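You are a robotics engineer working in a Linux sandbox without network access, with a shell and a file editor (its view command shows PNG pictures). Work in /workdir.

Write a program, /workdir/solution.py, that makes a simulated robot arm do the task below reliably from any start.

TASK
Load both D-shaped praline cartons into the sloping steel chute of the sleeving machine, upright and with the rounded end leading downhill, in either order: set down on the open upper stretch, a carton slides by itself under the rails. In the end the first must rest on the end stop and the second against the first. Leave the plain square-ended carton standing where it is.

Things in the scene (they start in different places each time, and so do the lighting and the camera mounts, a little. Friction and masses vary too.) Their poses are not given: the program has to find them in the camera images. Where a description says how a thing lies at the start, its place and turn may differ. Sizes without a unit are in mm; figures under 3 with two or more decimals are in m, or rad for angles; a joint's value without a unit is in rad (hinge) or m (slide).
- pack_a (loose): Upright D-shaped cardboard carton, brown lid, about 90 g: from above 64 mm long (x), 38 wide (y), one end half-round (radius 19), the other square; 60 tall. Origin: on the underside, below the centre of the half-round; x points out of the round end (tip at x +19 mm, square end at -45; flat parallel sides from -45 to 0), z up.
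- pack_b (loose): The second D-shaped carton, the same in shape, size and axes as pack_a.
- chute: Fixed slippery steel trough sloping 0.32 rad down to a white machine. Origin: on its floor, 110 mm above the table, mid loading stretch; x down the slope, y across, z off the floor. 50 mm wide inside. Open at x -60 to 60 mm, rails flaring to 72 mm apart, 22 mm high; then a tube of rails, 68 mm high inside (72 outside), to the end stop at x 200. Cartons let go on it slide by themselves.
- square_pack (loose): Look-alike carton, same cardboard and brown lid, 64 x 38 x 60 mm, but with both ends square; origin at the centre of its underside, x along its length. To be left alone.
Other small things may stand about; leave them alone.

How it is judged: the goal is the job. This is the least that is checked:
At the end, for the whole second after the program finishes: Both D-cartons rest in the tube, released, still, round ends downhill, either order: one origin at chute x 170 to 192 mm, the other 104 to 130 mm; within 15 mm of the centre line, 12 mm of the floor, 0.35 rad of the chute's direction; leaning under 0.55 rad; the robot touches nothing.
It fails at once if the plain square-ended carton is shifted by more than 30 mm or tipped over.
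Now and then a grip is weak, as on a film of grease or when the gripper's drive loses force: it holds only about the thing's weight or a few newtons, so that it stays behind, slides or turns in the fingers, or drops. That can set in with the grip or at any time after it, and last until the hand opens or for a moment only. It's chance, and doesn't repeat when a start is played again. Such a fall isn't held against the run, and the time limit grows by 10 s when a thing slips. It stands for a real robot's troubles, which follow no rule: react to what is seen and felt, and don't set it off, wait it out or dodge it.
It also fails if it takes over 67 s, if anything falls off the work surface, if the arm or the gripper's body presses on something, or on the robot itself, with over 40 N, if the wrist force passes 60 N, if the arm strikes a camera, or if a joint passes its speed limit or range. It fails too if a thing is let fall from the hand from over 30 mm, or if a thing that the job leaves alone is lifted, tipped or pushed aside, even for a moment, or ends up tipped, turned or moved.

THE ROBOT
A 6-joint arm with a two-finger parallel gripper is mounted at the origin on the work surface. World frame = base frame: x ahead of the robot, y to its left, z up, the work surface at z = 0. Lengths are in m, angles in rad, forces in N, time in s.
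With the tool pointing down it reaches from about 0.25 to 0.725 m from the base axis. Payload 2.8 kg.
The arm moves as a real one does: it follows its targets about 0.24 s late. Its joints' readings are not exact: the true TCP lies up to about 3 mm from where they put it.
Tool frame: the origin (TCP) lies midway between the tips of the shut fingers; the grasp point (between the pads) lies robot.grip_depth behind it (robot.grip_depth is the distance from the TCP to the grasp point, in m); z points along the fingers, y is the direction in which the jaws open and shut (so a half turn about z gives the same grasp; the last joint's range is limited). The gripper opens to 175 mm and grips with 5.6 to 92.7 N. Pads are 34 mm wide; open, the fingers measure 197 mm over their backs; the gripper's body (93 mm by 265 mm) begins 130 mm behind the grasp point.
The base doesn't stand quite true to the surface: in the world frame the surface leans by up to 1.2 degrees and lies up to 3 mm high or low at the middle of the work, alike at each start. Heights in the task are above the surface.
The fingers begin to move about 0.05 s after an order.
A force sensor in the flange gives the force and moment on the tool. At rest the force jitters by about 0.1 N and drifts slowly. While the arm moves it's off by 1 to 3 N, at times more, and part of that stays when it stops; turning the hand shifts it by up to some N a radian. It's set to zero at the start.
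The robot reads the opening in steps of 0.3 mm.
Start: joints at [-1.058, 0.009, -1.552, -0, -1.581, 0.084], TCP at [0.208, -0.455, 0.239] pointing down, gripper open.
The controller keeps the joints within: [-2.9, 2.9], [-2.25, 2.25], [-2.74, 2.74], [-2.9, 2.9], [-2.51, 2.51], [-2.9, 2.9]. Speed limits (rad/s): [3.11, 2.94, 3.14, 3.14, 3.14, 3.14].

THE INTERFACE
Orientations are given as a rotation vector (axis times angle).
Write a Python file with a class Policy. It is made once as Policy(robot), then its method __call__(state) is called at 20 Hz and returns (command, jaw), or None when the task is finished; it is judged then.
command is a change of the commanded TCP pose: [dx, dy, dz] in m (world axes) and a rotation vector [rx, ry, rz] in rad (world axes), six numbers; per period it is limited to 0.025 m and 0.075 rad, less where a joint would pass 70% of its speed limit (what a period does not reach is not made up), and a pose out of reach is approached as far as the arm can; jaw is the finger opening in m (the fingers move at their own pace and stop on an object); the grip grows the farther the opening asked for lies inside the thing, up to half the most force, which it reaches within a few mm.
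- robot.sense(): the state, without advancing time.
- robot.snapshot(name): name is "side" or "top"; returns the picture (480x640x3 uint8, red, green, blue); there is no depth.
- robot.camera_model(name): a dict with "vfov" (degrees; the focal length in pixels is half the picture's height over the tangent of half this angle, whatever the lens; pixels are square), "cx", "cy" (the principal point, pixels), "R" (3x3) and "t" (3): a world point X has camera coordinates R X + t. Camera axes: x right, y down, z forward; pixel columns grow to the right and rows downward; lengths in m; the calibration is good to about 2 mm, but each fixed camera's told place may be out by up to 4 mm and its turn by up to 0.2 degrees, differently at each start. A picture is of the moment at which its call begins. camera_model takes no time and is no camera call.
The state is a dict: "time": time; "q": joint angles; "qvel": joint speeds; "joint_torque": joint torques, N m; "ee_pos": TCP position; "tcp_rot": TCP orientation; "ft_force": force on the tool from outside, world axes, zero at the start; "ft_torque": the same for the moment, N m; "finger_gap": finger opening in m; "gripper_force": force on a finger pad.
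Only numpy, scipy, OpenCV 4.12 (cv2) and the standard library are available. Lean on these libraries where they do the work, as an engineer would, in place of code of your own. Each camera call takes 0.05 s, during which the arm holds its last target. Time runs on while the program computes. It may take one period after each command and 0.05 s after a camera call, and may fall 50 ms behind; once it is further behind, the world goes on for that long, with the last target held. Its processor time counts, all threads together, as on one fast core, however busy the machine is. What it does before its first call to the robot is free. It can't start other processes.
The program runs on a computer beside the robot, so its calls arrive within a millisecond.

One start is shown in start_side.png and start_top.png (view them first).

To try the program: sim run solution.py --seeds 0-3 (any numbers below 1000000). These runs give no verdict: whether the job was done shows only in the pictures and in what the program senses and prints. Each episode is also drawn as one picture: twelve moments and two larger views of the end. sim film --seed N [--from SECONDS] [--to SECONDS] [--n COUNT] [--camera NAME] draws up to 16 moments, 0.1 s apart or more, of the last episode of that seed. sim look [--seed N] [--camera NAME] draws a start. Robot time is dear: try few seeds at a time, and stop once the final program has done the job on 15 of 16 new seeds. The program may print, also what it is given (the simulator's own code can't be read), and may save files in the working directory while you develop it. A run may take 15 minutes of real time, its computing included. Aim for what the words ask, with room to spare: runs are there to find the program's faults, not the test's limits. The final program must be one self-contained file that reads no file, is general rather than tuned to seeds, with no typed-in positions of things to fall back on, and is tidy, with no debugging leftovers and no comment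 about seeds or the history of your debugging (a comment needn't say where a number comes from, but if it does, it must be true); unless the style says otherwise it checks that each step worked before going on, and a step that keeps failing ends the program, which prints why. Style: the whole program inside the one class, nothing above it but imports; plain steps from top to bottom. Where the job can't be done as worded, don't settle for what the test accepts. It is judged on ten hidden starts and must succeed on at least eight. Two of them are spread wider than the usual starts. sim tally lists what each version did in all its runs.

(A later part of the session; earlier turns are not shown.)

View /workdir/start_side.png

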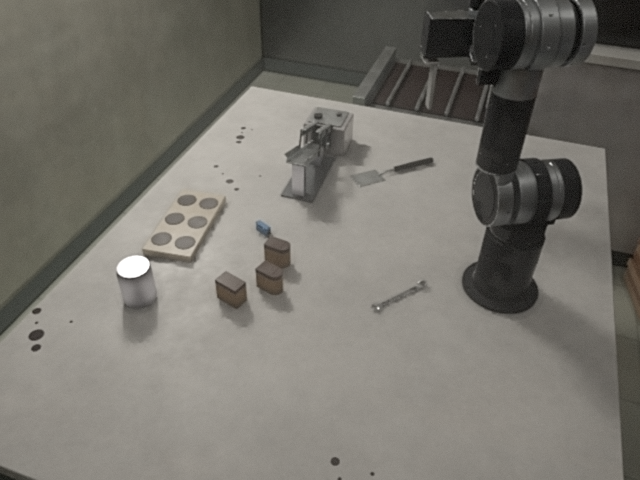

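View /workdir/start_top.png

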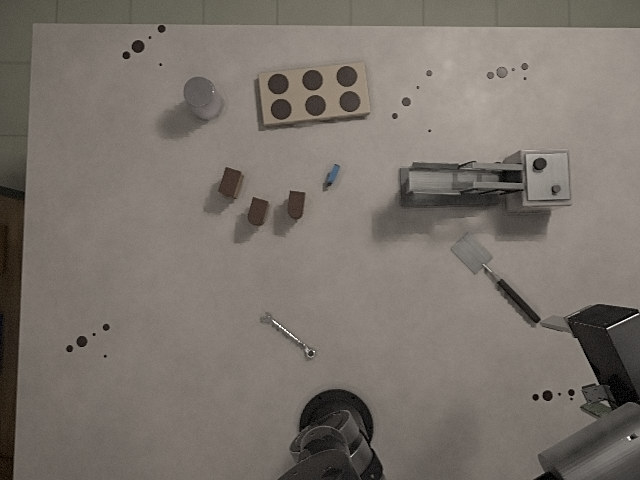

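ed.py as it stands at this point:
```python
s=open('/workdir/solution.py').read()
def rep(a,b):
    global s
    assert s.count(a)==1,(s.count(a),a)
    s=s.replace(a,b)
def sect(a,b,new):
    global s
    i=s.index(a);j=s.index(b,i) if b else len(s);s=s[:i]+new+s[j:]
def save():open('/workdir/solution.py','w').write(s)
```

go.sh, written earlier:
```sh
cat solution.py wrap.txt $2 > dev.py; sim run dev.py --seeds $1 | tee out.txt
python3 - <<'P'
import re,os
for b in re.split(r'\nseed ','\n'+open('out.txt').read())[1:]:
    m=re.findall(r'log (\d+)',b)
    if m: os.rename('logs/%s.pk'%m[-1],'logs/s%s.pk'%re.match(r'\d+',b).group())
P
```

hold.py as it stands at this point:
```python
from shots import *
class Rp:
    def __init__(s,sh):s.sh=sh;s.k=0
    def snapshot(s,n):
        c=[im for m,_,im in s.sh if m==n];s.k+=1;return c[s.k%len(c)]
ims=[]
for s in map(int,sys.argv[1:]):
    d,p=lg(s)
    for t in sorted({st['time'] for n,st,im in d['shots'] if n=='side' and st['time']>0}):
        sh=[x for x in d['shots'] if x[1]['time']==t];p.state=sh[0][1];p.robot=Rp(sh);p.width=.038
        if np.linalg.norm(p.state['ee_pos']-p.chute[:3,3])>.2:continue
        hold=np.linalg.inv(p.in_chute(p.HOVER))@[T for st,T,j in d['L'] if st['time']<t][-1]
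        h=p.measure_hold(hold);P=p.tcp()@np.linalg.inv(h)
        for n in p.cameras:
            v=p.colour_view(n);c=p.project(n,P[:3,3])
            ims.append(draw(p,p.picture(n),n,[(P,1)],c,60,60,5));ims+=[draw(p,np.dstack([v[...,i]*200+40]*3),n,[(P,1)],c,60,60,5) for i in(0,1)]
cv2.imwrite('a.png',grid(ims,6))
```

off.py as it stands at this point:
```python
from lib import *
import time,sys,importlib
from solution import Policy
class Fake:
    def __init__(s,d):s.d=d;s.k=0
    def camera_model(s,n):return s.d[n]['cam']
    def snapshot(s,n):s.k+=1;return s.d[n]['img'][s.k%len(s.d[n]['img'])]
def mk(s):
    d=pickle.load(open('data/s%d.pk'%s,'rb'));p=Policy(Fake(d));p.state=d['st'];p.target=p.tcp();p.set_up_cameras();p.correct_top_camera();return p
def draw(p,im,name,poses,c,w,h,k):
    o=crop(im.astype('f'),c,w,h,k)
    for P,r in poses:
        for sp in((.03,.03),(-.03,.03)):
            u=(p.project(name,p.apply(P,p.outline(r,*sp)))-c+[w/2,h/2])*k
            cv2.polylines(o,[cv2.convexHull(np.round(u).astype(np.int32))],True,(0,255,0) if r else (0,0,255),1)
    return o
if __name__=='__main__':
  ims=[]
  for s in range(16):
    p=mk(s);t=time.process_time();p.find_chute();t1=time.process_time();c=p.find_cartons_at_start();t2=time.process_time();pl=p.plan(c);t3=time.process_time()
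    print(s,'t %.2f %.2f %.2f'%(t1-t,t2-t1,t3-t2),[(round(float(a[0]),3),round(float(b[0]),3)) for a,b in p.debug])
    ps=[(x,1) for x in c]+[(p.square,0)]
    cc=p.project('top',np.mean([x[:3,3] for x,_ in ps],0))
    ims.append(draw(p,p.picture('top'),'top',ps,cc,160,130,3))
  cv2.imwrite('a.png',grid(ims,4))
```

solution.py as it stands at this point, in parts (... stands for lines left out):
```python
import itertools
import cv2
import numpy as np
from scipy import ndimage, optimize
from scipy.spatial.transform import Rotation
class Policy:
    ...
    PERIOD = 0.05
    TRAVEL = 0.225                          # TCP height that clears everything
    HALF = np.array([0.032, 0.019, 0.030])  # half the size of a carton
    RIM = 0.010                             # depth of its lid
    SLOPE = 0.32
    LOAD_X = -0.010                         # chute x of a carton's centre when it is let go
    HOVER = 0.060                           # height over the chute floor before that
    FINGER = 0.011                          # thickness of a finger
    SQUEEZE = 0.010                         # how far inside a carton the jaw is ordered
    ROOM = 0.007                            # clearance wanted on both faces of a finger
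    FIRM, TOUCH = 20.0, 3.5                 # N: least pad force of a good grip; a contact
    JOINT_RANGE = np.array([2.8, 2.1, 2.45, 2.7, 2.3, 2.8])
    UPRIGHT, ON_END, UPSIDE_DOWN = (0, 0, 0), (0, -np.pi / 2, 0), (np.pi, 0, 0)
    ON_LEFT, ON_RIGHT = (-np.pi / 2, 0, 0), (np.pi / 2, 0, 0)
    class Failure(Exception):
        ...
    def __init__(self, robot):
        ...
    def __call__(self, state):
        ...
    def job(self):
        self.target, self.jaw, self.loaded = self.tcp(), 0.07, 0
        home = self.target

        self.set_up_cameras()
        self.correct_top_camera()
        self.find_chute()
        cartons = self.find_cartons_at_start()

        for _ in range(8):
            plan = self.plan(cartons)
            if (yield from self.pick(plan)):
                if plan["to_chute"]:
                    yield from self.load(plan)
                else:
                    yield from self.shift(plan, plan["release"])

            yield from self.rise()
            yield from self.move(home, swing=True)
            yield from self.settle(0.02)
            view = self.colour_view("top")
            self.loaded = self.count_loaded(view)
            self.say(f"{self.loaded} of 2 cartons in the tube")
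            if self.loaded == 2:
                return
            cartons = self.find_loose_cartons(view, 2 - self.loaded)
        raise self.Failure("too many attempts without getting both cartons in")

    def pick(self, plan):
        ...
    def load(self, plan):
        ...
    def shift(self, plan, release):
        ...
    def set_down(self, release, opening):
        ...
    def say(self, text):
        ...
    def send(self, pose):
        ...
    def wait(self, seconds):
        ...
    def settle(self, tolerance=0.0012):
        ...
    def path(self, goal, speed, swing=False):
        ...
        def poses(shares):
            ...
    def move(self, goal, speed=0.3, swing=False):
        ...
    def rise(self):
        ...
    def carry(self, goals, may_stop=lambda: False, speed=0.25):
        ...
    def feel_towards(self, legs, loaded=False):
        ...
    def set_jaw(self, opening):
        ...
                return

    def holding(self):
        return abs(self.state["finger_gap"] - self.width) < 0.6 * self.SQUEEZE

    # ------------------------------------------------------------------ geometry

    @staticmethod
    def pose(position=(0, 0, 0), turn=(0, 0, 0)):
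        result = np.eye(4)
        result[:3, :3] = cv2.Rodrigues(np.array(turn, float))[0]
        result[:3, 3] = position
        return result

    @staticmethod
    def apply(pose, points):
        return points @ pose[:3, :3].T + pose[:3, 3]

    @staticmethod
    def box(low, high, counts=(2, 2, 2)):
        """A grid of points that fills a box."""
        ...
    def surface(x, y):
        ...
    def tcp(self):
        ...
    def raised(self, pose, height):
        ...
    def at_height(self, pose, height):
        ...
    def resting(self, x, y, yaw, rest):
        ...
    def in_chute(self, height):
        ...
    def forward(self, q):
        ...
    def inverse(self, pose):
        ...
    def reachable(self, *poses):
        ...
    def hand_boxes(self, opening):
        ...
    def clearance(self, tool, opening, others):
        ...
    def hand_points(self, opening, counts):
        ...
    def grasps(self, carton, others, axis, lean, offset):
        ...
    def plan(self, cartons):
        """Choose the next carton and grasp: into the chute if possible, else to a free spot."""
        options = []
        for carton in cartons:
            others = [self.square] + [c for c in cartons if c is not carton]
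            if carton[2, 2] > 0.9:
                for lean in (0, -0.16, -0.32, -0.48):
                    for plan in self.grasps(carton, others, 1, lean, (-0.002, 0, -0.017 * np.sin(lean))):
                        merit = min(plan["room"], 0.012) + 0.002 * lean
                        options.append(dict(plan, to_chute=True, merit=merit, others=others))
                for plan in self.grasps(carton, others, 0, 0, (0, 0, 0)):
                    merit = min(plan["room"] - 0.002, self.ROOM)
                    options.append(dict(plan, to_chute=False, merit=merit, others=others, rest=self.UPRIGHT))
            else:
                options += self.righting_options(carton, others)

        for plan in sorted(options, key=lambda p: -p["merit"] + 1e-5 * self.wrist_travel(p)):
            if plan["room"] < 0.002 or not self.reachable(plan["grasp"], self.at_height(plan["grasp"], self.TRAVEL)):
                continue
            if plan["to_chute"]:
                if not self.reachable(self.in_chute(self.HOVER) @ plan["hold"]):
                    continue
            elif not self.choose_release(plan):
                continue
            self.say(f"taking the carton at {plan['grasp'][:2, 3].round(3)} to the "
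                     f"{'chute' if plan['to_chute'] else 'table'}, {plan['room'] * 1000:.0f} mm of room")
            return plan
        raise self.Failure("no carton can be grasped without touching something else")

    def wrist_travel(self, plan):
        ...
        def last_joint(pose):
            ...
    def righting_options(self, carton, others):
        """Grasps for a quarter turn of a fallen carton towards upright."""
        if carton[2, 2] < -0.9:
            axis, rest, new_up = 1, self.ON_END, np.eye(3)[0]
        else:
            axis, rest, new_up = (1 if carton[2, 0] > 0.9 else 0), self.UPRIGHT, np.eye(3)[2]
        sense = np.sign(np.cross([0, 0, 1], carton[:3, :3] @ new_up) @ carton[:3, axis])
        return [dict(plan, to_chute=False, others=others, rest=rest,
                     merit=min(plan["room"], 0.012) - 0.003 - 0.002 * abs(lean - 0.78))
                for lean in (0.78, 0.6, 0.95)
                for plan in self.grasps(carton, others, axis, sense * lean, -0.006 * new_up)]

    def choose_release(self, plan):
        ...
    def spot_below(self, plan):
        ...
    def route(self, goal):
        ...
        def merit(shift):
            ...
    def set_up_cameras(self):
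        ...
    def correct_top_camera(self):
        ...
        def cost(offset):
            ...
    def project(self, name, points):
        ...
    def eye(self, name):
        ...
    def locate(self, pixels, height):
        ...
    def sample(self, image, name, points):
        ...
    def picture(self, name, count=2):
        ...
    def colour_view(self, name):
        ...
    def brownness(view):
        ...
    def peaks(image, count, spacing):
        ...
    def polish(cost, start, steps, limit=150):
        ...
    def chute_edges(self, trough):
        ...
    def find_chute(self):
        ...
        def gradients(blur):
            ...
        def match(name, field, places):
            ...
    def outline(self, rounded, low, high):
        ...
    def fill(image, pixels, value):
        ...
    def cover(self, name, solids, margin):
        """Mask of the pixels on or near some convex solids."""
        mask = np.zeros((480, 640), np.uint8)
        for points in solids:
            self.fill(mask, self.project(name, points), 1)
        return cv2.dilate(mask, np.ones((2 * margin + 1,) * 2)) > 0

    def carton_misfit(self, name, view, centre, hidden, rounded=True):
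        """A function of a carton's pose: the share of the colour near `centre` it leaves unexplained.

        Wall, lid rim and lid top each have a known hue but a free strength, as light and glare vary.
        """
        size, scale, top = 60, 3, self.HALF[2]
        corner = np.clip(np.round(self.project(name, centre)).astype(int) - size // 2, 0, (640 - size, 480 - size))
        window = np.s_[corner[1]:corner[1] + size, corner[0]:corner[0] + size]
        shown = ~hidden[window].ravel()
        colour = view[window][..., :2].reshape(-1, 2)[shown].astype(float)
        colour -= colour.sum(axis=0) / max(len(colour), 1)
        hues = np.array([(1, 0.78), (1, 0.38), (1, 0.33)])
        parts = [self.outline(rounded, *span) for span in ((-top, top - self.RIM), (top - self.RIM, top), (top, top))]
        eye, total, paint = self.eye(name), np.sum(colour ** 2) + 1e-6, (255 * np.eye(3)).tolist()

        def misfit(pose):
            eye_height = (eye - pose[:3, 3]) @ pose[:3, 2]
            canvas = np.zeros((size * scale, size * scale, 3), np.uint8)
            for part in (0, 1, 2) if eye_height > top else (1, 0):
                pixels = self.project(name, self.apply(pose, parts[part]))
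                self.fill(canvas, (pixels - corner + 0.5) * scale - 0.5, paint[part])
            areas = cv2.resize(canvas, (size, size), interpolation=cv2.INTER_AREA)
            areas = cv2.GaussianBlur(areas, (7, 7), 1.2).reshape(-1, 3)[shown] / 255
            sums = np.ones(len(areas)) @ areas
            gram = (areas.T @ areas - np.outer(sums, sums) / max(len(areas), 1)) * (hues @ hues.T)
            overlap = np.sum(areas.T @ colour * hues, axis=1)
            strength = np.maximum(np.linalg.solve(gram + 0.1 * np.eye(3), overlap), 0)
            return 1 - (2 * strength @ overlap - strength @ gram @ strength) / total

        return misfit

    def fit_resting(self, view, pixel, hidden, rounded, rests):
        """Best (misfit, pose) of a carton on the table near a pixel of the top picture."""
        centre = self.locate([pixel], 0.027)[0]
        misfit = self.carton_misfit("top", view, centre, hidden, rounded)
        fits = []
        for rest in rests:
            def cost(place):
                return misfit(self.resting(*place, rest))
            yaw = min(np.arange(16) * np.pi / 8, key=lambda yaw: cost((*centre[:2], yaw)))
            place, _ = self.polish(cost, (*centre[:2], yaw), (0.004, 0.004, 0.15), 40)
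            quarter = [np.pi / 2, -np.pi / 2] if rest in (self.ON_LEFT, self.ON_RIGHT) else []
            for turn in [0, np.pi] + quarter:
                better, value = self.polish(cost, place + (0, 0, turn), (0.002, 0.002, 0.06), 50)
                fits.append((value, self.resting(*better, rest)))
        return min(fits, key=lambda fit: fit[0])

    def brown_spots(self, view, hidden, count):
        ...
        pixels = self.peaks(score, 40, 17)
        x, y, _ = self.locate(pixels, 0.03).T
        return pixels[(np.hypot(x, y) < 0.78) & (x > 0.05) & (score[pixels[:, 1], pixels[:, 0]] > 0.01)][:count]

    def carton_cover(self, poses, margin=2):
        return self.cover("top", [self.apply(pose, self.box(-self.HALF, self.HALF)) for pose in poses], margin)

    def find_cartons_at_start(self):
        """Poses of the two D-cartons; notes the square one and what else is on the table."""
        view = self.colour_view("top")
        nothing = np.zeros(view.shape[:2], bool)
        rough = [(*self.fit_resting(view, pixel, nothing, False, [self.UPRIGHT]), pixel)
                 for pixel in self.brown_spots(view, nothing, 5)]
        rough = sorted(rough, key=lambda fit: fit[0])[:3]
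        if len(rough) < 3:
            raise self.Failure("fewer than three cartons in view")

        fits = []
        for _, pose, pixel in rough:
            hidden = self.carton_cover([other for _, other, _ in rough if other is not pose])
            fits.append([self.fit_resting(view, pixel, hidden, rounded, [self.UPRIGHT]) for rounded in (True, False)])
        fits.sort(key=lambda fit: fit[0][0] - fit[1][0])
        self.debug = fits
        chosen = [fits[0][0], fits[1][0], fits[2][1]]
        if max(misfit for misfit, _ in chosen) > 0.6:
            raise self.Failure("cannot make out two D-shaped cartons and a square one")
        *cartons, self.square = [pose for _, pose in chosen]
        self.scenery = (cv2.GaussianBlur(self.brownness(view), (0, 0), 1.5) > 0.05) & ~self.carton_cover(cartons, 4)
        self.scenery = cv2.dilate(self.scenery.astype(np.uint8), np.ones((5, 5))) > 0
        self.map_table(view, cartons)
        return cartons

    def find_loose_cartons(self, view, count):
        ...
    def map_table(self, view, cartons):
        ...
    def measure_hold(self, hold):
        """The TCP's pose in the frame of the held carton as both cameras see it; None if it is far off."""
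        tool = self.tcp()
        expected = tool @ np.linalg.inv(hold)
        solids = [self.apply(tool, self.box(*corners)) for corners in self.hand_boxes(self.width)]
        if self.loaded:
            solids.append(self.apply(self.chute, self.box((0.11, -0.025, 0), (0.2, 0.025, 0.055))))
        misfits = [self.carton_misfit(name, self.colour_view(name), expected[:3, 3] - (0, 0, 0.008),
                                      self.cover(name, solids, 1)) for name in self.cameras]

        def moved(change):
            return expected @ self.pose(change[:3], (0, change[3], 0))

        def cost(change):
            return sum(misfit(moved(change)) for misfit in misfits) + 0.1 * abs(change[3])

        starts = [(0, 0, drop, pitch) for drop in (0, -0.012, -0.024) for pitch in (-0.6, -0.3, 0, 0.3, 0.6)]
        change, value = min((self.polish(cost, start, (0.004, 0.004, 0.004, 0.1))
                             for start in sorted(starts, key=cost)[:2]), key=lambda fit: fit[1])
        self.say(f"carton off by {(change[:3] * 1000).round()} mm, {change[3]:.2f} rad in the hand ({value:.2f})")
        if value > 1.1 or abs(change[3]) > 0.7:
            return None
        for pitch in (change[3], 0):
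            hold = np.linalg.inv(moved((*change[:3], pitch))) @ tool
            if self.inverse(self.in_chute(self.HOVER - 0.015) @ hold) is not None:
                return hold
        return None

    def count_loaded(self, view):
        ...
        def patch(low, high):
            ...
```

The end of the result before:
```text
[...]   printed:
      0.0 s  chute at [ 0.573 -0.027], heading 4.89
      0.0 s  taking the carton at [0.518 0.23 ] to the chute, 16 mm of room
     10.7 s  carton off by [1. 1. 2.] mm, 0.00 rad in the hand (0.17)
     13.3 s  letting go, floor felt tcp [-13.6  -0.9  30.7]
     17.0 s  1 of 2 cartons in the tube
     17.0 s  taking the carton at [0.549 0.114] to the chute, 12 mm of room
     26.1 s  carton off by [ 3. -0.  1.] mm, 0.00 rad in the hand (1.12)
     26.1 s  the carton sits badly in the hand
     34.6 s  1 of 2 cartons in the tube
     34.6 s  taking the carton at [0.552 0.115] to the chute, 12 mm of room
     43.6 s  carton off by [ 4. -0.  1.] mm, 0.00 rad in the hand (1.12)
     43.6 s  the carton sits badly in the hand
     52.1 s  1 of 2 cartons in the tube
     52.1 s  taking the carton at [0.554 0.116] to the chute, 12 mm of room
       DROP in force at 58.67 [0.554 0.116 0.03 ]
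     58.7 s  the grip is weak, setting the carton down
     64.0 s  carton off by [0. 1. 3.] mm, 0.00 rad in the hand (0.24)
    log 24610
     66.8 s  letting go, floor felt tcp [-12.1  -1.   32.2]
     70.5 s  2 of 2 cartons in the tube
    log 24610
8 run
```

```bash
cd /workdir; sed -i "s/p.width=.038/p.width=.038;p.loaded=int(t>20)/; s/h=p.measure_hold(hold);P=/h=p.measure_hold(hold);h=hold if h is None else h;P=/" hold.py; python3 hold.py 15 8 14
```

View /workdir/a.png

```text
 10.7 s  carton off by [1. 1. 2.] mm, 0.00 rad in the hand (0.17)
 26.1 s  carton off by [ 3. -0.  1.] mm, 0.00 rad in the hand (1.12)
 43.6 s  carton off by [ 4. -0.  1.] mm, 0.00 rad in the hand (1.12)
 64.0 s  carton off by [0. 1. 3.] mm, 0.00 rad in the hand (0.24)
 11.6 s  carton off by [3. 1. 0.] mm, 0.00 rad in the hand (0.52)
 27.3 s  carton off by [8. 1. 0.] mm, -0.00 rad in the hand (0.97)
 12.8 s  carton off by [0. 2. 1.] mm, -0.00 rad in the hand (0.42)
 28.7 s  carton off by [-2.  2.  5.] mm, 0.00 rad in the hand (0.79)
```

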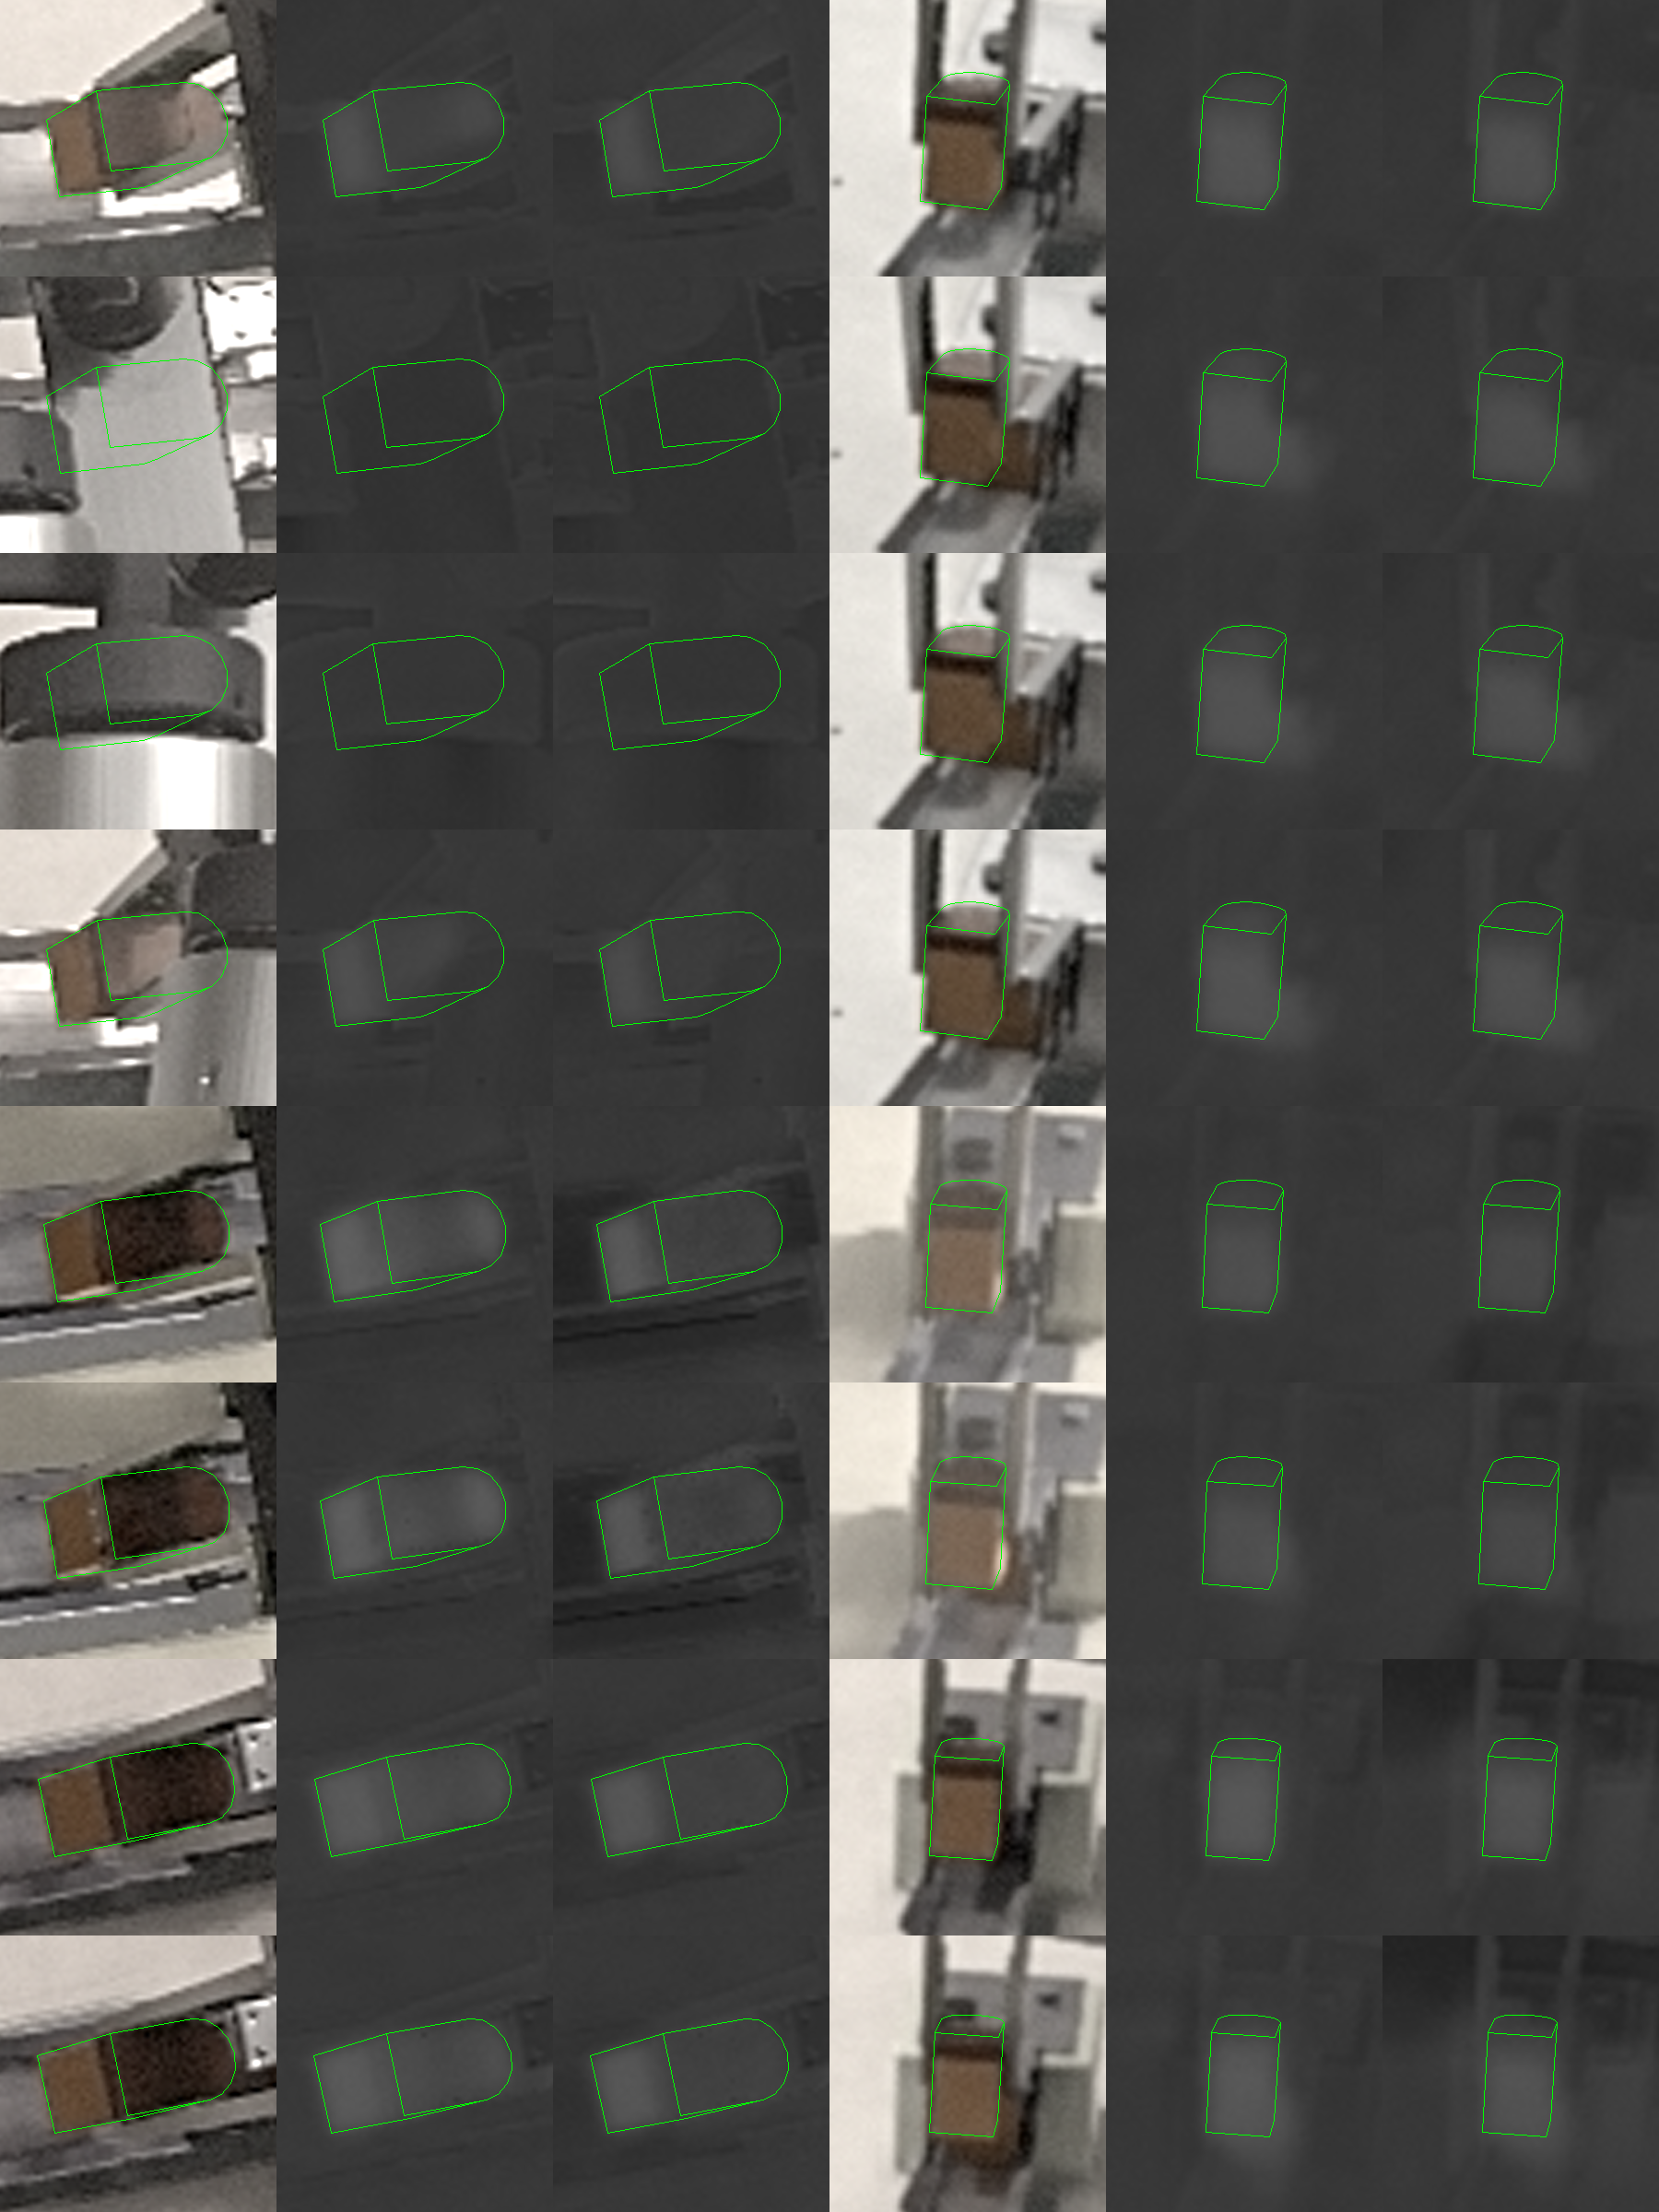

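```bash
cd /workdir; python3 - <<'E'
from ed import *
sect("    def carton_misfit","    def fit_resting",'''    def carton_misfit(self, name, view, centre, hidden, rounded=True, behind=None):
        """A function of a carton's pose: the share of the colour near `centre` it leaves unexplained.

        Wall, lid rim and lid top each have a known hue but a free strength, as light and glare vary.
        `hidden` masks pixels to ignore; `behind` is the same view without the carton, if known.
        """
        size, scale, top = 60, 3, self.HALF[2]
        corner = np.clip(np.round(self.project(name, centre)).astype(int) - size // 2, 0, (640 - size, 480 - size))
        window = np.s_[corner[1]:corner[1] + size, corner[0]:corner[0] + size]
        shown = ~hidden[window].ravel()
        if shown.sum() < size:
            return lambda pose: 1.0
        colour = view[window][..., :2].reshape(-1, 2)[shown].astype(float)
        backdrop = np.median(colour, axis=0) if behind is None else behind[window][..., :2].reshape(-1, 2)[shown]
        total = np.sum((colour - backdrop) ** 2) + 0.5
        hues = np.array([(1, 0.78), (1, 0.38), (1, 0.33)])
        parts = [self.outline(rounded, *span) for span in ((-top, top - self.RIM), (top - self.RIM, top), (top, top))]
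        eye, paint = self.eye(name), (255 * np.eye(3)).tolist()

        def misfit(pose):
            from_above = (eye - pose[:3, 3]) @ pose[:3, 2] > top
            canvas = np.zeros((size * scale, size * scale, 3), np.uint8)
            for part in (0, 1, 2) if from_above else (1, 0):
                pixels = self.project(name, self.apply(pose, parts[part]))
                self.fill(canvas, (pixels - corner + 0.5) * scale - 0.5, paint[part])
            areas = cv2.resize(canvas, (size, size), interpolation=cv2.INTER_AREA)
            areas = cv2.GaussianBlur(areas, (7, 7), 1.2).reshape(-1, 3)[shown] / 255
            own = colour - backdrop * (1 - areas @ np.ones((3, 1)))
            gram = areas.T @ areas * (hues @ hues.T)
            overlap = np.sum(areas.T @ own * hues, axis=1)
            strength = np.maximum(np.linalg.solve(gram + 0.1 * np.eye(3), overlap), 0)
            return (np.vdot(own, own) - 2 * strength @ overlap + strength @ gram @ strength) / total

        return misfit

''')
sect("        solids = [self.apply(tool, self.box(*corners))","        def moved",'''        hand = [self.apply(tool, self.box(*corners)) for corners in self.hand_boxes(self.width)]
        misfits = [self.carton_misfit(name, self.colour_view(name), expected[:3, 3] - (0, 0, 0.008),
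                                      self.cover(name, hand, 1), behind=self.views[name]) for name in self.cameras]

''')
rep("+ 0.1 * abs(change[3])","+ np.abs(change) @ (1, 1, 1, 0.08)")
rep("if value > 1.1 or abs(change[3]) > 0.7:","if abs(change[3]) > 0.7:")
rep("        self.target, self.jaw, self.loaded = self.tcp(), 0.07, 0\n","        self.target, self.jaw = self.tcp(), 0.07\n")
rep("        cartons = self.find_cartons_at_start()\n","        cartons = self.find_cartons_at_start(self.look())\n")
sect('            view = self.colour_view("top")\n            self.loaded','        raise self.Failure("too many','''            view = self.look()
            loaded = self.count_loaded(view)
            self.say(f"{loaded} of 2 cartons in the tube")
            if loaded == 2:
                return
            cartons = self.find_loose_cartons(view, 2 - loaded)
''')
rep("def find_cartons_at_start(self):","def find_cartons_at_start(self, view):")
rep('''        view = self.colour_view("top")
        nothing''','''        nothing''')
rep('''    @staticmethod
    def brownness''','''    def look(self):
        """Note both cameras' views of the scene without the arm in it; returns the top one."""
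        self.views = {name: self.colour_view(name) for name in ("side", "top")}
        return self.views["top"]

    @staticmethod
    def brownness''')
rep('merit = min(plan["room"], 0.012) + 0.002 * lean','merit = min(plan["room"], 0.009) + 0.002 * lean + 0.02 * plan["room"]')
rep('min(plan["room"], 0.012) - 0.003 - 0.002','min(plan["room"], 0.009) - 0.003 - 0.002')
save()
E
sed -i 's/find_cartons_at_start()/find_cartons_at_start(p.look())/' off.py
python3 - <<'E'
s=open('/workdir/hold.py').read()
s=s.replace("if np.linalg.norm(p.state['ee_pos']-p.chute[:3,3])>.2:continue","if np.linalg.norm(p.state['ee_pos']-p.chute[:3,3])>.2:p.look();continue").replace("and st['time']>0}","}")
open('/workdir/hold.py','w').write(s)
E
OMP_NUM_THREADS=1 python3 off.py | grep -v ' s  '
cat > drop.txt <<'E'
Dev=Policy
class Policy(Dev):
    done=False
    def carry(s,goals,may_stop=lambda:False,speed=.25):
        if s.done or abs(goals[-1][2,3]-s.TRAVEL)<1e-6: return (yield from super().carry(goals,may_stop,speed))
        s.done=True; n=sum(len(s.path(g,speed)) for g in goals[-1:]); k=int(np.random.default_rng().uniform(LO,HI)*n)
        g=super().carry(goals,lambda:False,speed); i=0
        while True:
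            if i==k: s.jaw=.05; print('   TEST DROP',k,n,s.state['time'])
            try: c=next(g)
            except StopIteration as e:
                if i<=k+3: s.jaw=.05; yield from s.wait(.5); return 'lost'
                return e.value
            i+=1; yield c
    def find_loose_cartons(s,v,c):
        r=super().find_loose_cartons(v,c)
        for p in r: print('   found',p[:3,3].round(3),'up',p[2,:3].round(1))
        return r
E
(echo "LO,HI=.1,.7"; cat drop.txt) > d1.txt; bash go.sh 20-23 d1.txt
```

```text
0 t 0.63 1.30 0.04 [(0.036, 0.053), (0.045, 0.06), (0.053, 0.04)]
1 t 0.48 1.27 0.04 [(0.035, 0.05), (0.038, 0.049), (0.046, 0.036)]
2 t 0.57 1.31 0.04 [(0.047, 0.063), (0.046, 0.06), (0.061, 0.048)]
3 t 0.49 1.23 0.04 [(0.052, 0.074), (0.042, 0.058), (0.055, 0.045)]
4 t 0.54 1.32 0.04 [(0.069, 0.088), (0.066, 0.084), (0.058, 0.048)]
5 t 0.45 1.31 0.04 [(0.046, 0.074), (0.042, 0.054), (0.06, 0.051)]
6 t 0.57 1.28 0.04 [(0.045, 0.061), (0.085, 0.097), (0.073, 0.065)]
7 t 0.47 1.26 0.04 [(0.036, 0.06), (0.038, 0.05), (0.051, 0.04)]
8 t 0.52 1.29 0.04 [(0.05, 0.063), (0.065, 0.077), (0.071, 0.065)]
9 t 0.46 1.28 0.04 [(0.066, 0.093), (0.076, 0.094), (0.107, 0.092)]
10 t 0.54 1.33 0.04 [(0.05, 0.066), (0.06, 0.073), (0.075, 0.061)]
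11 t 0.46 1.33 0.04 [(0.052, 0.065), (0.047, 0.06), (0.068, 0.053)]
12 t 0.55 1.26 0.04 [(0.037, 0.065), (0.044, 0.058), (0.043, 0.037)]
13 t 0.47 1.25 0.04 [(0.059, 0.071), (0.07, 0.077), (0.071, 0.059)]
14 t 0.48 1.29 0.04 [(0.045, 0.08), (0.052, 0.074), (0.052, 0.041)]
15 t 0.47 1.29 0.04 [(0.071, 0.086), (0.061, 0.07), (0.072, 0.052)]
seed 20: ran (33.02 s, 2.27 s of it while the program computed)
  peaks (forces smoothed over 0.04 s; joint_speed as a share of its limit): {'wrist_N': 3.1, 'joint_speed': 0.52}
  printed:
      0.0 s  chute at [ 0.487 -0.111], heading 4.78
      0.0 s  taking the carton at [0.447 0.329] to the chute, 16 mm of room
       TEST DROP 8 43 9.0917
      9.2 s  the carton slipped out of the fingers
     12.2 s  0 of 2 cartons in the tube
       found [0.488 0.038 0.027] up [0. 0. 1.]
       found [0.377 0.287 0.014] up [ 0. -1.  0.]
     12.2 s  taking the carton at [0.489 0.036] to the chute, 16 mm of room
       DROP in force at 17.99 [0.489 0.036 0.028]
     18.0 s  the grip is weak, setting the carton down
       DROP in force at 20.94 [0.488 0.036 0.029]
     24.8 s  carton off by [3. 2. 1.] mm, -0.00 rad in the hand (0.07)
     27.5 s  letting go, floor felt tcp [-15.2  -1.4  28. ]
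     31.1 s  1 of 2 cartons in the tube
       found [0.377 0.287 0.014] up [ 0. -1.  0.]
    Gave up: no carton can be grasped without touching something else
    log 1369
seed 21: stopped at 77.00 s: out of time (77.0 s, 3.95 s of it while the program computed)
  peaks (forces smoothed over 0.04 s; joint_speed as a share of its limit): {'wrist_N': 23.53, 'joint_speed': 0.47}
  printed:
      0.0 s  chute at [ 0.405 -0.254], heading 4.84
      0.0 s  taking the carton at [0.499 0.137] to the chute, 16 mm of room
       TEST DROP 20 40 9.05
      9.2 s  the carton slipped out of the fingers
     11.9 s  0 of 2 cartons in the tube
       found [ 0.433 -0.021  0.017] up [0. 1. 0.]
       found [0.507 0.003 0.027] up [0. 0. 1.]
     11.9 s  taking the carton at [0.507 0.003] to the table, 16 mm of room
     25.7 s  0 of 2 cartons in the tube
       found [ 0.433 -0.021  0.017] up [0. 1. 0.]
       found [0.523 0.118 0.026] up [0. 0. 1.]
     25.7 s  taking the carton at [0.524 0.116] to the chute, 16 mm of room
       DROP in force at 32.71 [0.523 0.116 0.028]
     32.7 s  the grip is weak, setting the carton down
     39.9 s  carton off by [6. 0. 1.] mm, 0.00 rad in the hand (0.07)
     42.6 s  letting go, floor felt tcp [-18.3   0.1  29.7]
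     44.9 s  1 of 2 cartons in the tube
       found [ 0.433 -0.021  0.017] up [0. 1. 0.]
     44.9 s  taking the carton at [ 0.437 -0.017] to the table, 5 mm of room
     50.2 s  a finger met something on the way down
     53.2 s  1 of 2 cartons in the tube
       found [ 0.433 -0.021  0.017] up [0. 1. 0.]
     53.2 s  taking the carton at [ 0.437 -0.017] to the table, 5 mm of room
     58.5 s  a finger met something on the way down
     61.5 s  1 of 2 cartons in the tube
       found [ 0.433 -0.021  0.017] up [0. 1. 0.]
     61.5 s  taking the carton at [ 0.437 -0.017] to the table, 5 mm of room
    log 1370
     66.8 s  a finger met something on the way down
     69.8 s  1 of 2 cartons in the tube
       found [ 0.433 -0.021  0.017] up [0. 1. 0.]
     69.8 s  taking the carton at [ 0.437 -0.017] to the table, 5 mm of room
     75.0 s  a finger met something on the way down
seed 22: ran (48.12 s, 1.52 s of it while the program computed)
  peaks (forces smoothed over 0.04 s; joint_speed as a share of its limit): {'wrist_N': 10.11, 'joint_speed': 0.35}
  printed:
      0.0 s  chute at [ 0.528 -0.26 ], heading 4.81
      0.0 s  taking the carton at [0.384 0.388] to the chute, 16 mm of room
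       TEST DROP 35 61 10.95
     11.1 s  the carton slipped out of the fingers
     14.4 s  0 of 2 cartons in the tube
       found [0.501 0.148 0.026] up [0. 0. 1.]
       found [0.451 0.013 0.027] up [0. 0. 1.]
     14.4 s  taking the carton at [0.449 0.015] to the chute, 16 mm of room
     23.6 s  carton off by [1. 1. 1.] mm, 0.00 rad in the hand (0.06)
     26.4 s  letting go, floor felt tcp [-12.5  -0.8  30.1]
     30.0 s  1 of 2 cartons in the tube
       found [0.501 0.148 0.026] up [0. 0. 1.]
     30.0 s  taking the carton at [0.499 0.149] to the chute, 16 mm of room
     40.3 s  carton off by [0. 1. 1.] mm, -0.00 rad in the hand (0.07)
     43.0 s  letting go, floor felt tcp [-12.2  -0.4  30.1]
     46.6 s  2 of 2 cartons in the tube
    log 1371
seed 23: ran (47.1 s, 1.95 s of it while the program computed)
  peaks (forces smoothed over 0.04 s; joint_speed as a share of its limit): {'wrist_N': 12.49, 'joint_speed': 0.34}
  printed:
      0.0 s  chute at [ 0.511 -0.17 ], heading 4.92
      0.0 s  taking the carton at [0.462 0.175] to the chute, 16 mm of room
       TEST DROP 22 36 10.3167
     10.5 s  the carton slipped out of the fingers
     13.8 s  0 of 2 cartons in the tube
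       found [ 0.479 -0.041  0.028] up [0. 0. 1.]
       found [0.496 0.265 0.025] up [0. 0. 1.]
     13.8 s  taking the carton at [ 0.479 -0.039] to the chute, 16 mm of room
     21.6 s  carton off by [ 1. -0.  2.] mm, -0.00 rad in the hand (0.05)
     24.3 s  letting go, floor felt tcp [-12.6   0.4  29.8]
     26.8 s  1 of 2 cartons in the tube
       found [0.496 0.265 0.025] up [0. 0. 1.]
     26.8 s  taking the carton at [0.496 0.267] to the chute, 16 mm of room
       DROP in force at 33.00 [0.496 0.267 0.026]
     33.0 s  the grip is weak, setting the carton down
     39.1 s  carton off by [ 3. -0.  3.] mm, -0.00 rad in the hand (0.08)
     41.9 s  letting go, floor felt tcp [-14.8   0.2  29.4]
     45.6 s  2 of 2 cartons in the tube
    log 1373
seed 20 drawn, picture: /workdir/pics/film_38_20.png
seed 21 drawn, picture: /workdir/pics/film_38_21.png
seed 22 drawn, picture: /workdir/pics/film_38_22.png
seed 23 drawn, picture: /workdir/pics/film_38_23.png
4 run
```

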